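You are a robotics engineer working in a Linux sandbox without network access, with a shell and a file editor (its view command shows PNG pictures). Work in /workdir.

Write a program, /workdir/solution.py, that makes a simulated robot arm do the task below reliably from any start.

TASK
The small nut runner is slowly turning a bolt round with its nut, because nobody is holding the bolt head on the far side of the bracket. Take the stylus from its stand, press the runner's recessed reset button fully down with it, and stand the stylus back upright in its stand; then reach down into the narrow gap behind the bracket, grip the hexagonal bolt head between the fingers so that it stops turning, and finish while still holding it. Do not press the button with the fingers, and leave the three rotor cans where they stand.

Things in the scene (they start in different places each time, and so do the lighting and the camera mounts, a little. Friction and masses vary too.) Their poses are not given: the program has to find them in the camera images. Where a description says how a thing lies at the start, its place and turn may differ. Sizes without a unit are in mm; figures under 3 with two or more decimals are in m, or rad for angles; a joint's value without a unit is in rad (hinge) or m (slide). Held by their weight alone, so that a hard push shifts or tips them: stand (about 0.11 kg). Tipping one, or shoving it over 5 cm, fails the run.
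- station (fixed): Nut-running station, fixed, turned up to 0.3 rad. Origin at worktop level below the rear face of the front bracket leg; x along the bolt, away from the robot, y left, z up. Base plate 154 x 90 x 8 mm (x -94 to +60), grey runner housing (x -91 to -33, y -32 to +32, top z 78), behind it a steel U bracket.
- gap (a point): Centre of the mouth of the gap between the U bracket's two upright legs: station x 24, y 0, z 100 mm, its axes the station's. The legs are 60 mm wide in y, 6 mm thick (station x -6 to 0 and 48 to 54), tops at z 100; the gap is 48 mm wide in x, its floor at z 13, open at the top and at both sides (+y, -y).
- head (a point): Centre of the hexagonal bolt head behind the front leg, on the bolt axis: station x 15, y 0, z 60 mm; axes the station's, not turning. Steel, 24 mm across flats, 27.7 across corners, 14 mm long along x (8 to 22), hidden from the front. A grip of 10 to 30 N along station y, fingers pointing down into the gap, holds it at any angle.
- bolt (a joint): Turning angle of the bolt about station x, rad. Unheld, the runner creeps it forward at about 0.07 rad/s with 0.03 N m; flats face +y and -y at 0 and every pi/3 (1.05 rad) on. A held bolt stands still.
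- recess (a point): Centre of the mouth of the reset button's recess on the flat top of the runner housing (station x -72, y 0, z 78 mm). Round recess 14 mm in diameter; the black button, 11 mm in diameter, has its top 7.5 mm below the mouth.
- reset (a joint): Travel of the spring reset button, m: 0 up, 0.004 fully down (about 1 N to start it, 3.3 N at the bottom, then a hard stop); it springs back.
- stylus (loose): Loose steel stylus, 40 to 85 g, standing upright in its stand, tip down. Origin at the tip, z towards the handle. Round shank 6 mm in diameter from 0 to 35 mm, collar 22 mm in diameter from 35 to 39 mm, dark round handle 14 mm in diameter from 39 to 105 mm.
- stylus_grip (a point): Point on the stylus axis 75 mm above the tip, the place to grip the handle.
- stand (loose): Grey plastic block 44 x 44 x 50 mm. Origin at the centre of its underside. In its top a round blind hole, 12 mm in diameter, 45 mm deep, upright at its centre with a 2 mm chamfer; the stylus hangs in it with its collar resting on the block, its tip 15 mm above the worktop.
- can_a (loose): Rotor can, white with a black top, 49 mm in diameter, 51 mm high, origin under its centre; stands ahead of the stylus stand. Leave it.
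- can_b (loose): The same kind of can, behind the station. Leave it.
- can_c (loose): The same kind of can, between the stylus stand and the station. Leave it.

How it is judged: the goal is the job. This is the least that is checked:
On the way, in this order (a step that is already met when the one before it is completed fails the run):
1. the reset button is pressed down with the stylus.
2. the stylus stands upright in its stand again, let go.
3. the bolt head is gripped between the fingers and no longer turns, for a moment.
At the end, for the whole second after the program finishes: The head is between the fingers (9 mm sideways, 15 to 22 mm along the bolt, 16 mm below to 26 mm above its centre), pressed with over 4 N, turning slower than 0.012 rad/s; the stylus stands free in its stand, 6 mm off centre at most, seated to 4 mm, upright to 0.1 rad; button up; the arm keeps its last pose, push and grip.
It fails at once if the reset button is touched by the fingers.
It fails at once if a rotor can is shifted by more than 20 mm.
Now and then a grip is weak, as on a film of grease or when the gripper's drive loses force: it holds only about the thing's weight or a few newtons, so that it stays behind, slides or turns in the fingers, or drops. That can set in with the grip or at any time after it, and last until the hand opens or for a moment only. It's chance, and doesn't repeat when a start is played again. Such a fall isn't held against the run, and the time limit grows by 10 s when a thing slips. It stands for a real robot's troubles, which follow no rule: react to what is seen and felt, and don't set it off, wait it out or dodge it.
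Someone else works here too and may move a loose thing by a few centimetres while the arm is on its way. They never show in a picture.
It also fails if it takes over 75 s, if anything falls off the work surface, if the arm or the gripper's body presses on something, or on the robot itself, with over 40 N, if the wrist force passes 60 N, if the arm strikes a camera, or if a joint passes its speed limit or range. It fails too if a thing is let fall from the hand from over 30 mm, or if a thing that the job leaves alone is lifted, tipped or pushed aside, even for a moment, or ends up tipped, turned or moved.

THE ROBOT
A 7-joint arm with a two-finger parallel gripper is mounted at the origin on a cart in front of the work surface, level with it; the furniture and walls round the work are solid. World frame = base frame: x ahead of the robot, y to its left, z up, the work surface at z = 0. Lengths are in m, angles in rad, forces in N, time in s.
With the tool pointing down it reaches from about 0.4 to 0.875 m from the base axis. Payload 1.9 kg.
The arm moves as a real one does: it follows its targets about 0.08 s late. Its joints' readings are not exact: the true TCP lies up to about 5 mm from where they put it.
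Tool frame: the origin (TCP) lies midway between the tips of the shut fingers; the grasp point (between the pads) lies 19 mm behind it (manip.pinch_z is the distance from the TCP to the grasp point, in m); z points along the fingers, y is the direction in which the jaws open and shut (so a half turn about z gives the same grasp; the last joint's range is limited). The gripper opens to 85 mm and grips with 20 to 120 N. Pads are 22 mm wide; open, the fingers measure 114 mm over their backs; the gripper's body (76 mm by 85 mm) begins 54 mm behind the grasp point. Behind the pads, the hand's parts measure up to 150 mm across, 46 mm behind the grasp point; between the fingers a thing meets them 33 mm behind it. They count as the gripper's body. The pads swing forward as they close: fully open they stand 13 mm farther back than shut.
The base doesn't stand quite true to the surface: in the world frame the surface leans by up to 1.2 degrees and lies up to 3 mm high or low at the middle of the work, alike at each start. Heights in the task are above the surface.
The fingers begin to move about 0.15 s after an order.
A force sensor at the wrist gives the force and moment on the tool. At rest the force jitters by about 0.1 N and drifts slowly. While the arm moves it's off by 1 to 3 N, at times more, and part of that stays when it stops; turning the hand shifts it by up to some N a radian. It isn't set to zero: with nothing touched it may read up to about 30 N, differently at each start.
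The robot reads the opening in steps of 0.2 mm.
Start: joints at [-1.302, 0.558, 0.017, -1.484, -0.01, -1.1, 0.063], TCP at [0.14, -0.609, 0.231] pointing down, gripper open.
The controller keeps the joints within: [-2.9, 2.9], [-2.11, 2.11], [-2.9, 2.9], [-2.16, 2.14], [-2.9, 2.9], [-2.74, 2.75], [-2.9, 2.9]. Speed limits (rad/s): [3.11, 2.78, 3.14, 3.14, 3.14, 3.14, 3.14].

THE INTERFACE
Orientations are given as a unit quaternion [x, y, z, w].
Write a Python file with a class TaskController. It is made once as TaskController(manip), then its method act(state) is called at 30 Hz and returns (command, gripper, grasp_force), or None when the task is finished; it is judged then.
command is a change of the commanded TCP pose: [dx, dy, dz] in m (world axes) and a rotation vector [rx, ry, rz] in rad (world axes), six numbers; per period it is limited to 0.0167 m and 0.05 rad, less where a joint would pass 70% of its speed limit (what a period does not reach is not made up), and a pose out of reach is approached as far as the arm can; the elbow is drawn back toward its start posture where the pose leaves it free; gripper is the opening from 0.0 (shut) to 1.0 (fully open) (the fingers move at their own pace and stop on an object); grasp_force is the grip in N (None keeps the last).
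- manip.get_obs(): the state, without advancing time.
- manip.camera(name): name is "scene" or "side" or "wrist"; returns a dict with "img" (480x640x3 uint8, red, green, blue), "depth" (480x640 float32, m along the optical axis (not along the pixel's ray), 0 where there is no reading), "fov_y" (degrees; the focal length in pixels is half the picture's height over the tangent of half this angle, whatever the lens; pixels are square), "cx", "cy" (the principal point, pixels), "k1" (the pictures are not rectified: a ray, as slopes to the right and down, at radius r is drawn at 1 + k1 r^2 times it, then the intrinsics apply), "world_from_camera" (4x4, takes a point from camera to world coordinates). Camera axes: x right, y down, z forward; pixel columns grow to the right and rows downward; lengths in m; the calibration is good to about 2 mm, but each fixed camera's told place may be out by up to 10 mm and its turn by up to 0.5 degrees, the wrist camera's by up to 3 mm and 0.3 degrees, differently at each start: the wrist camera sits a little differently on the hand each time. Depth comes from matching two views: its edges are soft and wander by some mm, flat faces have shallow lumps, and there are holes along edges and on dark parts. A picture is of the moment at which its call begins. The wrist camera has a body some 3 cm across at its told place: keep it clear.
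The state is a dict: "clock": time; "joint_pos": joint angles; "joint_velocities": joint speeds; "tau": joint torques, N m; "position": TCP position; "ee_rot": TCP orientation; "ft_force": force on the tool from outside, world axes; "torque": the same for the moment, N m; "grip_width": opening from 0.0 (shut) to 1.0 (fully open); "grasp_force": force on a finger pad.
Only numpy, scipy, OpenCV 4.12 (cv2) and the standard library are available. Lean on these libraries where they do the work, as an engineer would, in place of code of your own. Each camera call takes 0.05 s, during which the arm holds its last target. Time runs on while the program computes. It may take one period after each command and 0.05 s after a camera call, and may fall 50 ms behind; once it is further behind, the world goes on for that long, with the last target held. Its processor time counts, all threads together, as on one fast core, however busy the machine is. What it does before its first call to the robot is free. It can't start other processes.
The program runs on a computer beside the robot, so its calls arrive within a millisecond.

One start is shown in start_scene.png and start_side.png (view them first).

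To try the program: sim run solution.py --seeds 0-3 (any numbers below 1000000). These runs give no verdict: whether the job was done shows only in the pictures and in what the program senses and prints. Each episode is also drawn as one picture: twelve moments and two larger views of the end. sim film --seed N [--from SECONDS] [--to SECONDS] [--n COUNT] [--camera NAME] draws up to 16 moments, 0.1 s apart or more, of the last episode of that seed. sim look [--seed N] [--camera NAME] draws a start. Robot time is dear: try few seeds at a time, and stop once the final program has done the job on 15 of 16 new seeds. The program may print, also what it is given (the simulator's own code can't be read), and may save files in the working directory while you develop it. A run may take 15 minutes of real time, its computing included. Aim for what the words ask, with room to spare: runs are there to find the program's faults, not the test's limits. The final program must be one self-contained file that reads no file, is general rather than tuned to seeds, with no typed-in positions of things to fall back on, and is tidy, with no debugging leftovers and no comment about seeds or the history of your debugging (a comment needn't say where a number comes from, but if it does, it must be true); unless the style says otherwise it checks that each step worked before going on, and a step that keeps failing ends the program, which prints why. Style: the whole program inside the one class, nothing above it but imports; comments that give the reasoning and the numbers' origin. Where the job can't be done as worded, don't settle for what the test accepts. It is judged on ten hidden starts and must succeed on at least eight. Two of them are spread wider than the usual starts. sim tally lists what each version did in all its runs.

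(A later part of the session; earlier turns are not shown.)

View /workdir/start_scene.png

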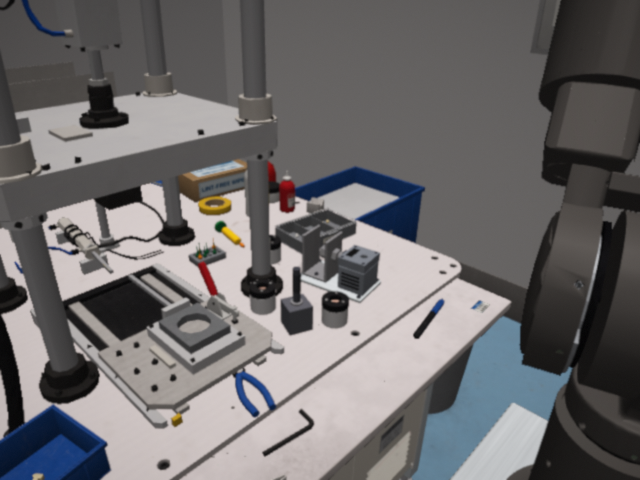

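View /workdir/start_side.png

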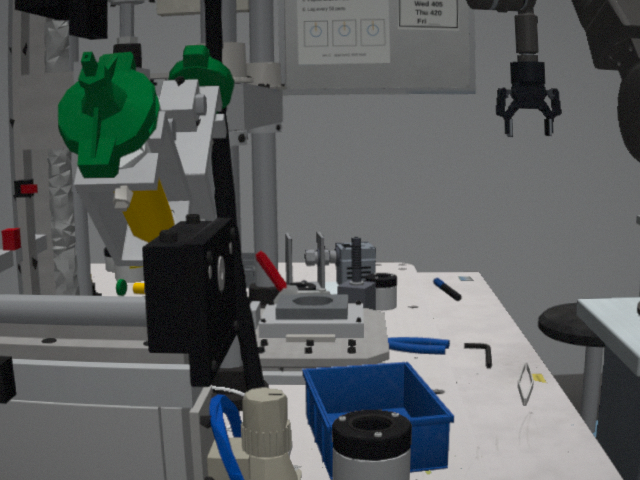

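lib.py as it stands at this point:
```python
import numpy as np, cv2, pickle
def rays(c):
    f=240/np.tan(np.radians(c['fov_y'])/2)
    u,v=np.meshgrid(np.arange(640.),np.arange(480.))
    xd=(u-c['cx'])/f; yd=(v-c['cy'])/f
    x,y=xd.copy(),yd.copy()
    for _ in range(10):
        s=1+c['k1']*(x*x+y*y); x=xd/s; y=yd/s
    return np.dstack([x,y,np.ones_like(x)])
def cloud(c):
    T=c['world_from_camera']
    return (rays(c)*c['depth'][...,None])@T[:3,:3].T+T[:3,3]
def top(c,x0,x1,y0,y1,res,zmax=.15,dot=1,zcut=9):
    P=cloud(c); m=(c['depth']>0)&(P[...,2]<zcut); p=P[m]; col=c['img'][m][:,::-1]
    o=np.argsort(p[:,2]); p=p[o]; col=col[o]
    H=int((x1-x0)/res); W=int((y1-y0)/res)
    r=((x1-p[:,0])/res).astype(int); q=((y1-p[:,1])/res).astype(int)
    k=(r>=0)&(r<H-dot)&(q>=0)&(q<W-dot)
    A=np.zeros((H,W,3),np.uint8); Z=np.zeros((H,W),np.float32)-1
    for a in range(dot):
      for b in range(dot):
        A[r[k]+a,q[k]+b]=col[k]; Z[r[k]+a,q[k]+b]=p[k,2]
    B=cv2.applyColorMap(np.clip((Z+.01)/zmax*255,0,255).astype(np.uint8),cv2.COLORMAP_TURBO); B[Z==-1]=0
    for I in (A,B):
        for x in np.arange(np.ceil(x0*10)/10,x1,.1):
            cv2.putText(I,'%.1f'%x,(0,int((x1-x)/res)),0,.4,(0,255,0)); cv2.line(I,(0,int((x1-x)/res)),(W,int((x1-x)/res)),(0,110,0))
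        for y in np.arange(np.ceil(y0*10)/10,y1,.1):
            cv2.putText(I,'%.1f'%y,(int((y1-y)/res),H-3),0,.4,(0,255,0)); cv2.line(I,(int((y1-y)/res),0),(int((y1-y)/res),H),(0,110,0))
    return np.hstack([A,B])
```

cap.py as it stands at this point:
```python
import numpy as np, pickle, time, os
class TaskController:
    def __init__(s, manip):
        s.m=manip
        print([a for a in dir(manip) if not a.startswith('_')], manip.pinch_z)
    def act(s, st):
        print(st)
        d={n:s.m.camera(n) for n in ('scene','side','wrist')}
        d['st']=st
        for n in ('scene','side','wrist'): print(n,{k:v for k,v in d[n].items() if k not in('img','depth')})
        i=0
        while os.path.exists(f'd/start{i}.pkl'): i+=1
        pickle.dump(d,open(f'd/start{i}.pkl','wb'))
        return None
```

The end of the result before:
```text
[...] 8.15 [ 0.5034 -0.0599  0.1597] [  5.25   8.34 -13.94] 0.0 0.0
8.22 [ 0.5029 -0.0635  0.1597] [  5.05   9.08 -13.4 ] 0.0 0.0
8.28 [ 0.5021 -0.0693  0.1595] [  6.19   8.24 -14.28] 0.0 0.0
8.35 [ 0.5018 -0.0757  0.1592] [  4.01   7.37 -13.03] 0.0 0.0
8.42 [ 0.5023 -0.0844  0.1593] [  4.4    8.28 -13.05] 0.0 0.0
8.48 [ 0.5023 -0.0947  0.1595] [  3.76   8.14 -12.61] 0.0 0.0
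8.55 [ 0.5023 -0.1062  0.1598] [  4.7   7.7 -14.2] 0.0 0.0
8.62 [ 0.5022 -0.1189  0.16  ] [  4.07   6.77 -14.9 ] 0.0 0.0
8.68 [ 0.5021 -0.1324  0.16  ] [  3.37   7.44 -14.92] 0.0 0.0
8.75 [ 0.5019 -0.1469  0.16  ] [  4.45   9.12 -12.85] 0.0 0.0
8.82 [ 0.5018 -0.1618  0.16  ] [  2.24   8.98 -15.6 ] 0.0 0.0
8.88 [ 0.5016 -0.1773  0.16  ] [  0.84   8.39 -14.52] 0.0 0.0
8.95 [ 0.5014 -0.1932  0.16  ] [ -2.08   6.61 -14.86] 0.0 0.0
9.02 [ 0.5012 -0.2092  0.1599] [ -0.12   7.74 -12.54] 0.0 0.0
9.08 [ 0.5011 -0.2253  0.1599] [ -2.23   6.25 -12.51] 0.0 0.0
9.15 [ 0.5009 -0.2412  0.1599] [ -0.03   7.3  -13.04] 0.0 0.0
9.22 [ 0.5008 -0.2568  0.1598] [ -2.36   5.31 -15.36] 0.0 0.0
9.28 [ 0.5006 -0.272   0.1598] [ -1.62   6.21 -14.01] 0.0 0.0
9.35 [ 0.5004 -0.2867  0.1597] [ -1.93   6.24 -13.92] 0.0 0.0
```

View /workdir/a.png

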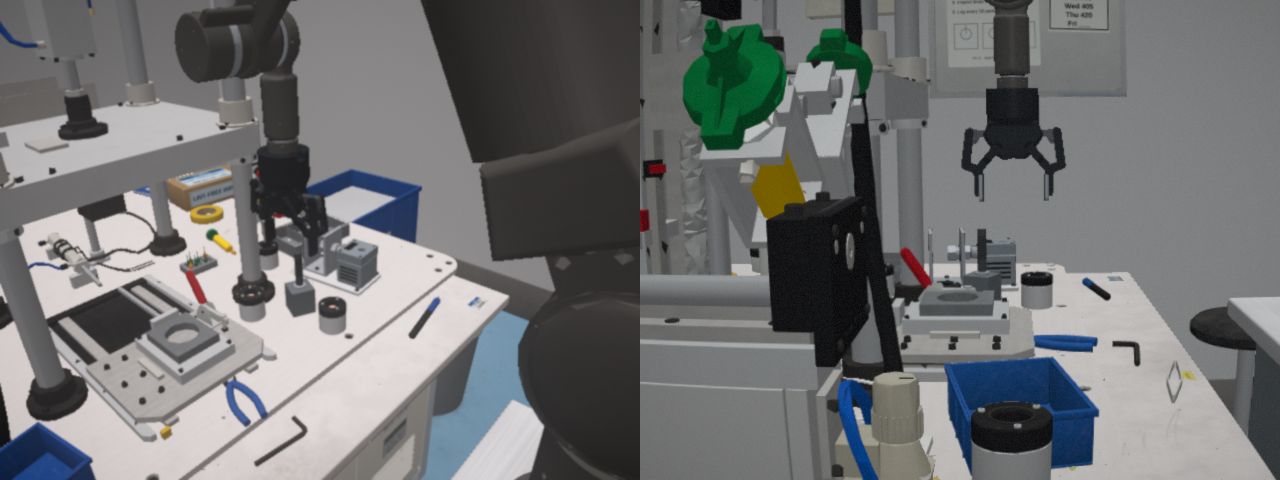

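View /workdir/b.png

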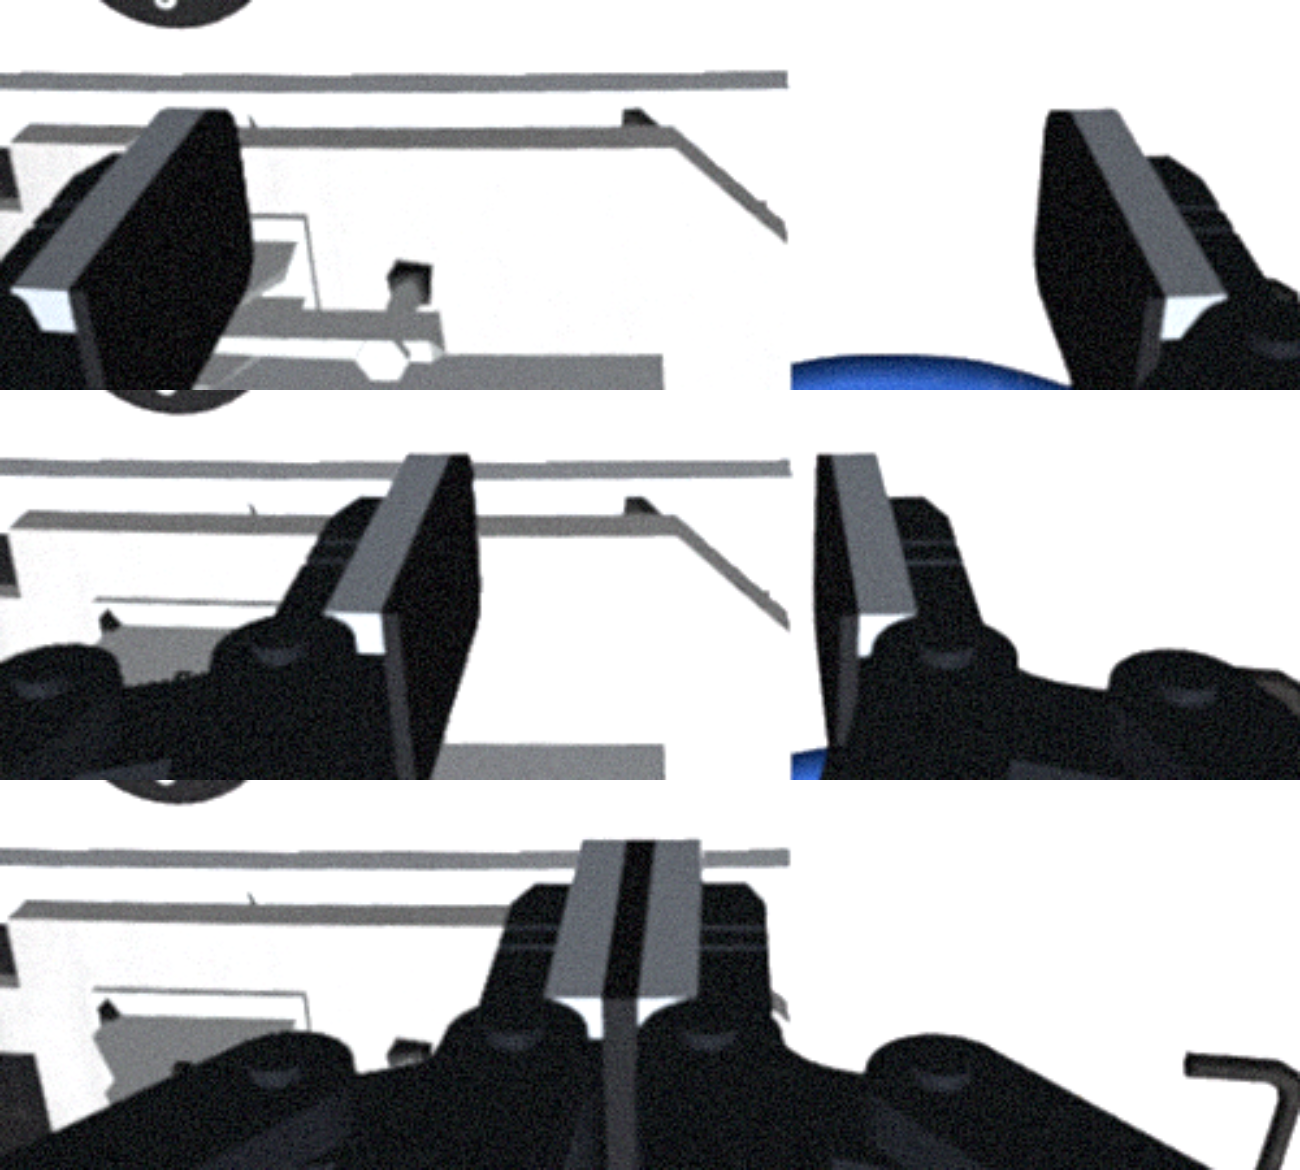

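```bash
cd /workdir; python3 -c "
from lib import *
np.set_printoptions(precision=3,suppress=True,linewidth=150)
S,L=pickle.load(open('d/e0.pkl','rb'))
out=[]
for i in (1,2):
  s=S[i]; P=np.vstack([cloud(s[n])[s[n]['depth']>0] for n in ('scene','side')])
  row=[]
  for z0,z1 in ((.1,.2),(.25,.31),(.31,.39),(.39,.47),(.47,.53),(.53,.65)):
    I=np.zeros((400,400,3),np.uint8); p=P[(P[:,2]>z0)&(P[:,2]<z1)]
    r=((.75-p[:,0])*1000).astype(int); q=((.08-p[:,1])*1000).astype(int); k=(r>=0)&(r<400)&(q>=0)&(q<400); I[r[k],q[k]]=255
    for a in range(0,400,50): I[a,:,1]=90; I[:,(a+30)%400,1]=90
    t=s['st']['position']; cv2.circle(I,(int((.08-t[1])*1000),int((.75-t[0])*1000)),4,(0,0,255),-1); cv2.putText(I,str((z0,z1)),(5,390),0,.6,(0,255,255)); row.append(I)
  out+= [np.hstack(row[:3]),np.hstack(row[3:])]
cv2.imwrite('a.png',np.vstack(out))
"
```

View /workdir/a.png

```bash
cd /workdir; sed -i 's/print(st)/pass/; s/^        for n in .*print.*$//; s/^        print(\[a.*//; s#while os.path.exists.*#i=int(abs(st["ft_force"][0])*1e6)+10#' cap.py; sim run cap.py --seeds 4-19 | tail -1; ls d; python3 -c "
from lib import *
import glob
D=[pickle.load(open(f,'rb')) for f in sorted(glob.glob('d/start*'))]
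I=[top(d['scene'],.38,.78,-.52,.04,.002,.15,2,.2) for d in D]
cv2.imwrite('b.png',np.vstack([np.hstack(I[i:i+3]) for i in range(0,18,3)]))
"
```

View /workdir/b.png

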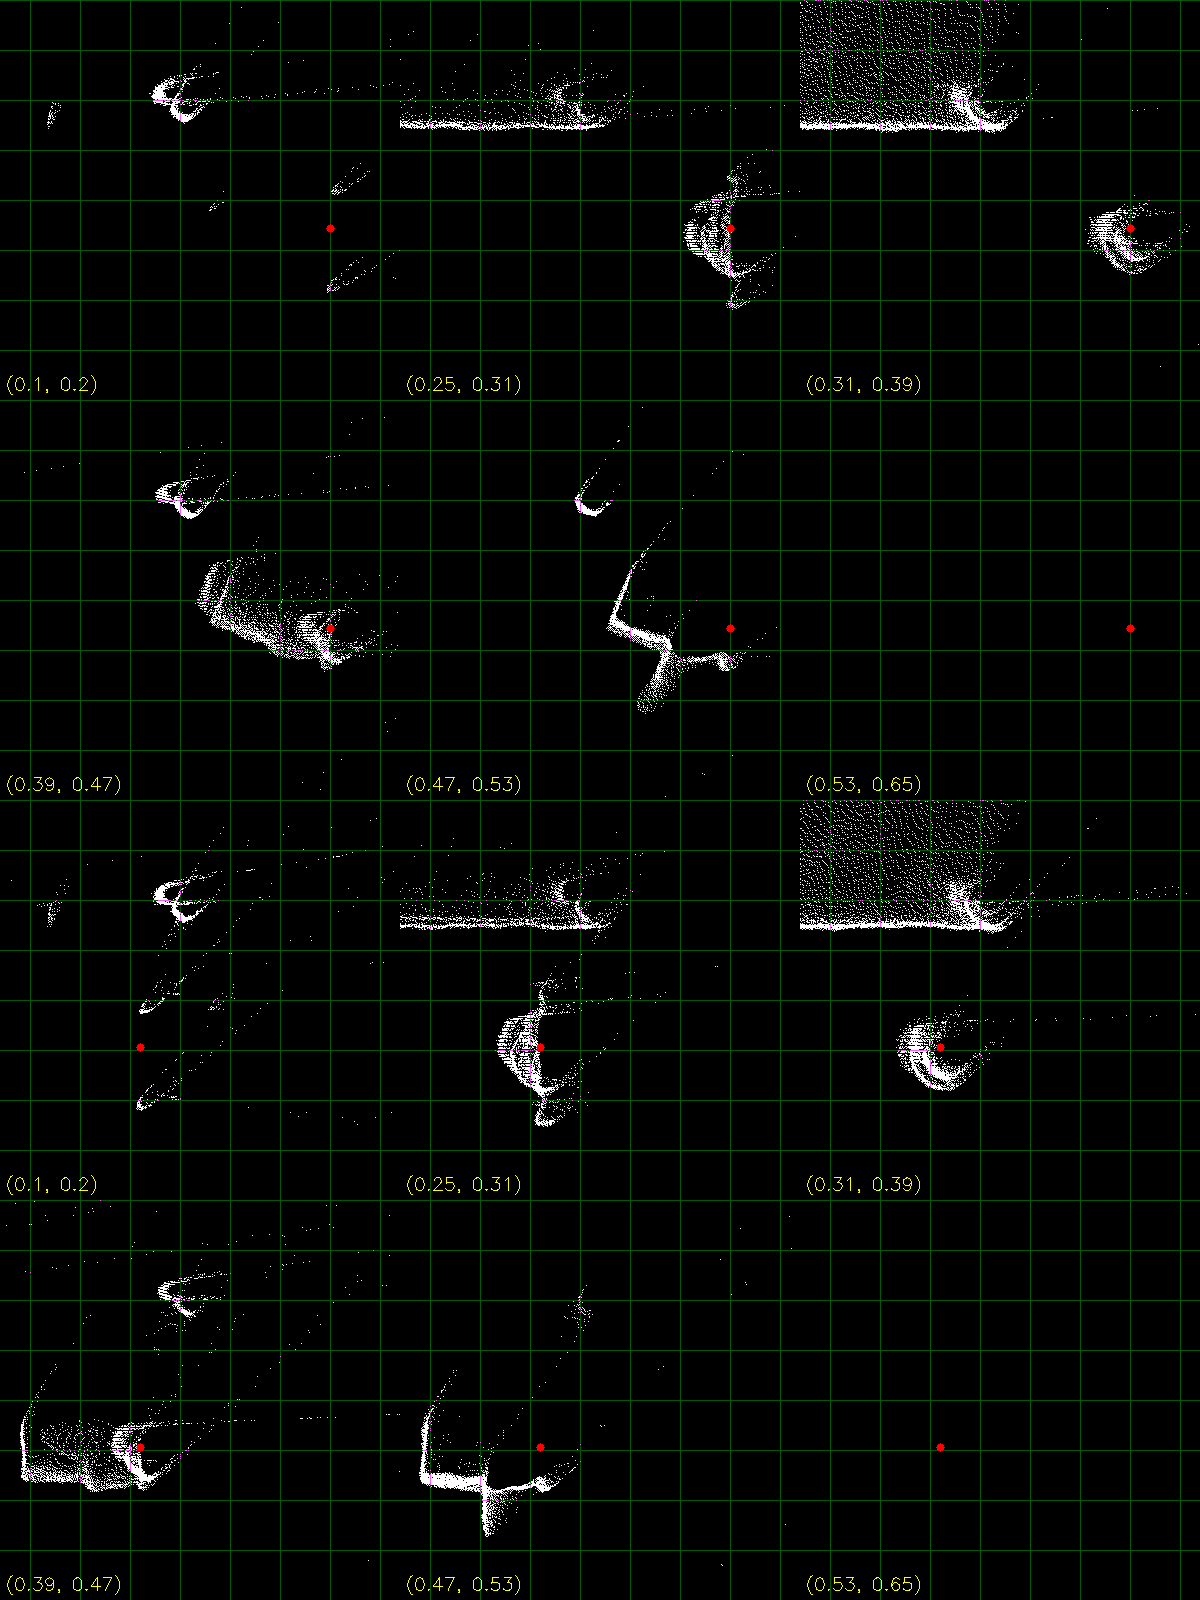

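```text
16 run
e0.pkl
start0.pkl
start1.pkl
start10799262.pkl
start146702.pkl
start1926466.pkl
start1929372.pkl
start1993410.pkl
start2.pkl
start2293146.pkl
start2722847.pkl
start3.pkl
start3272395.pkl
start3443444.pkl
start4295881.pkl
start4342948.pkl
start4581704.pkl
start4677378.pkl
start5298108.pkl
start6419182.pkl
start9589413.pkl
```

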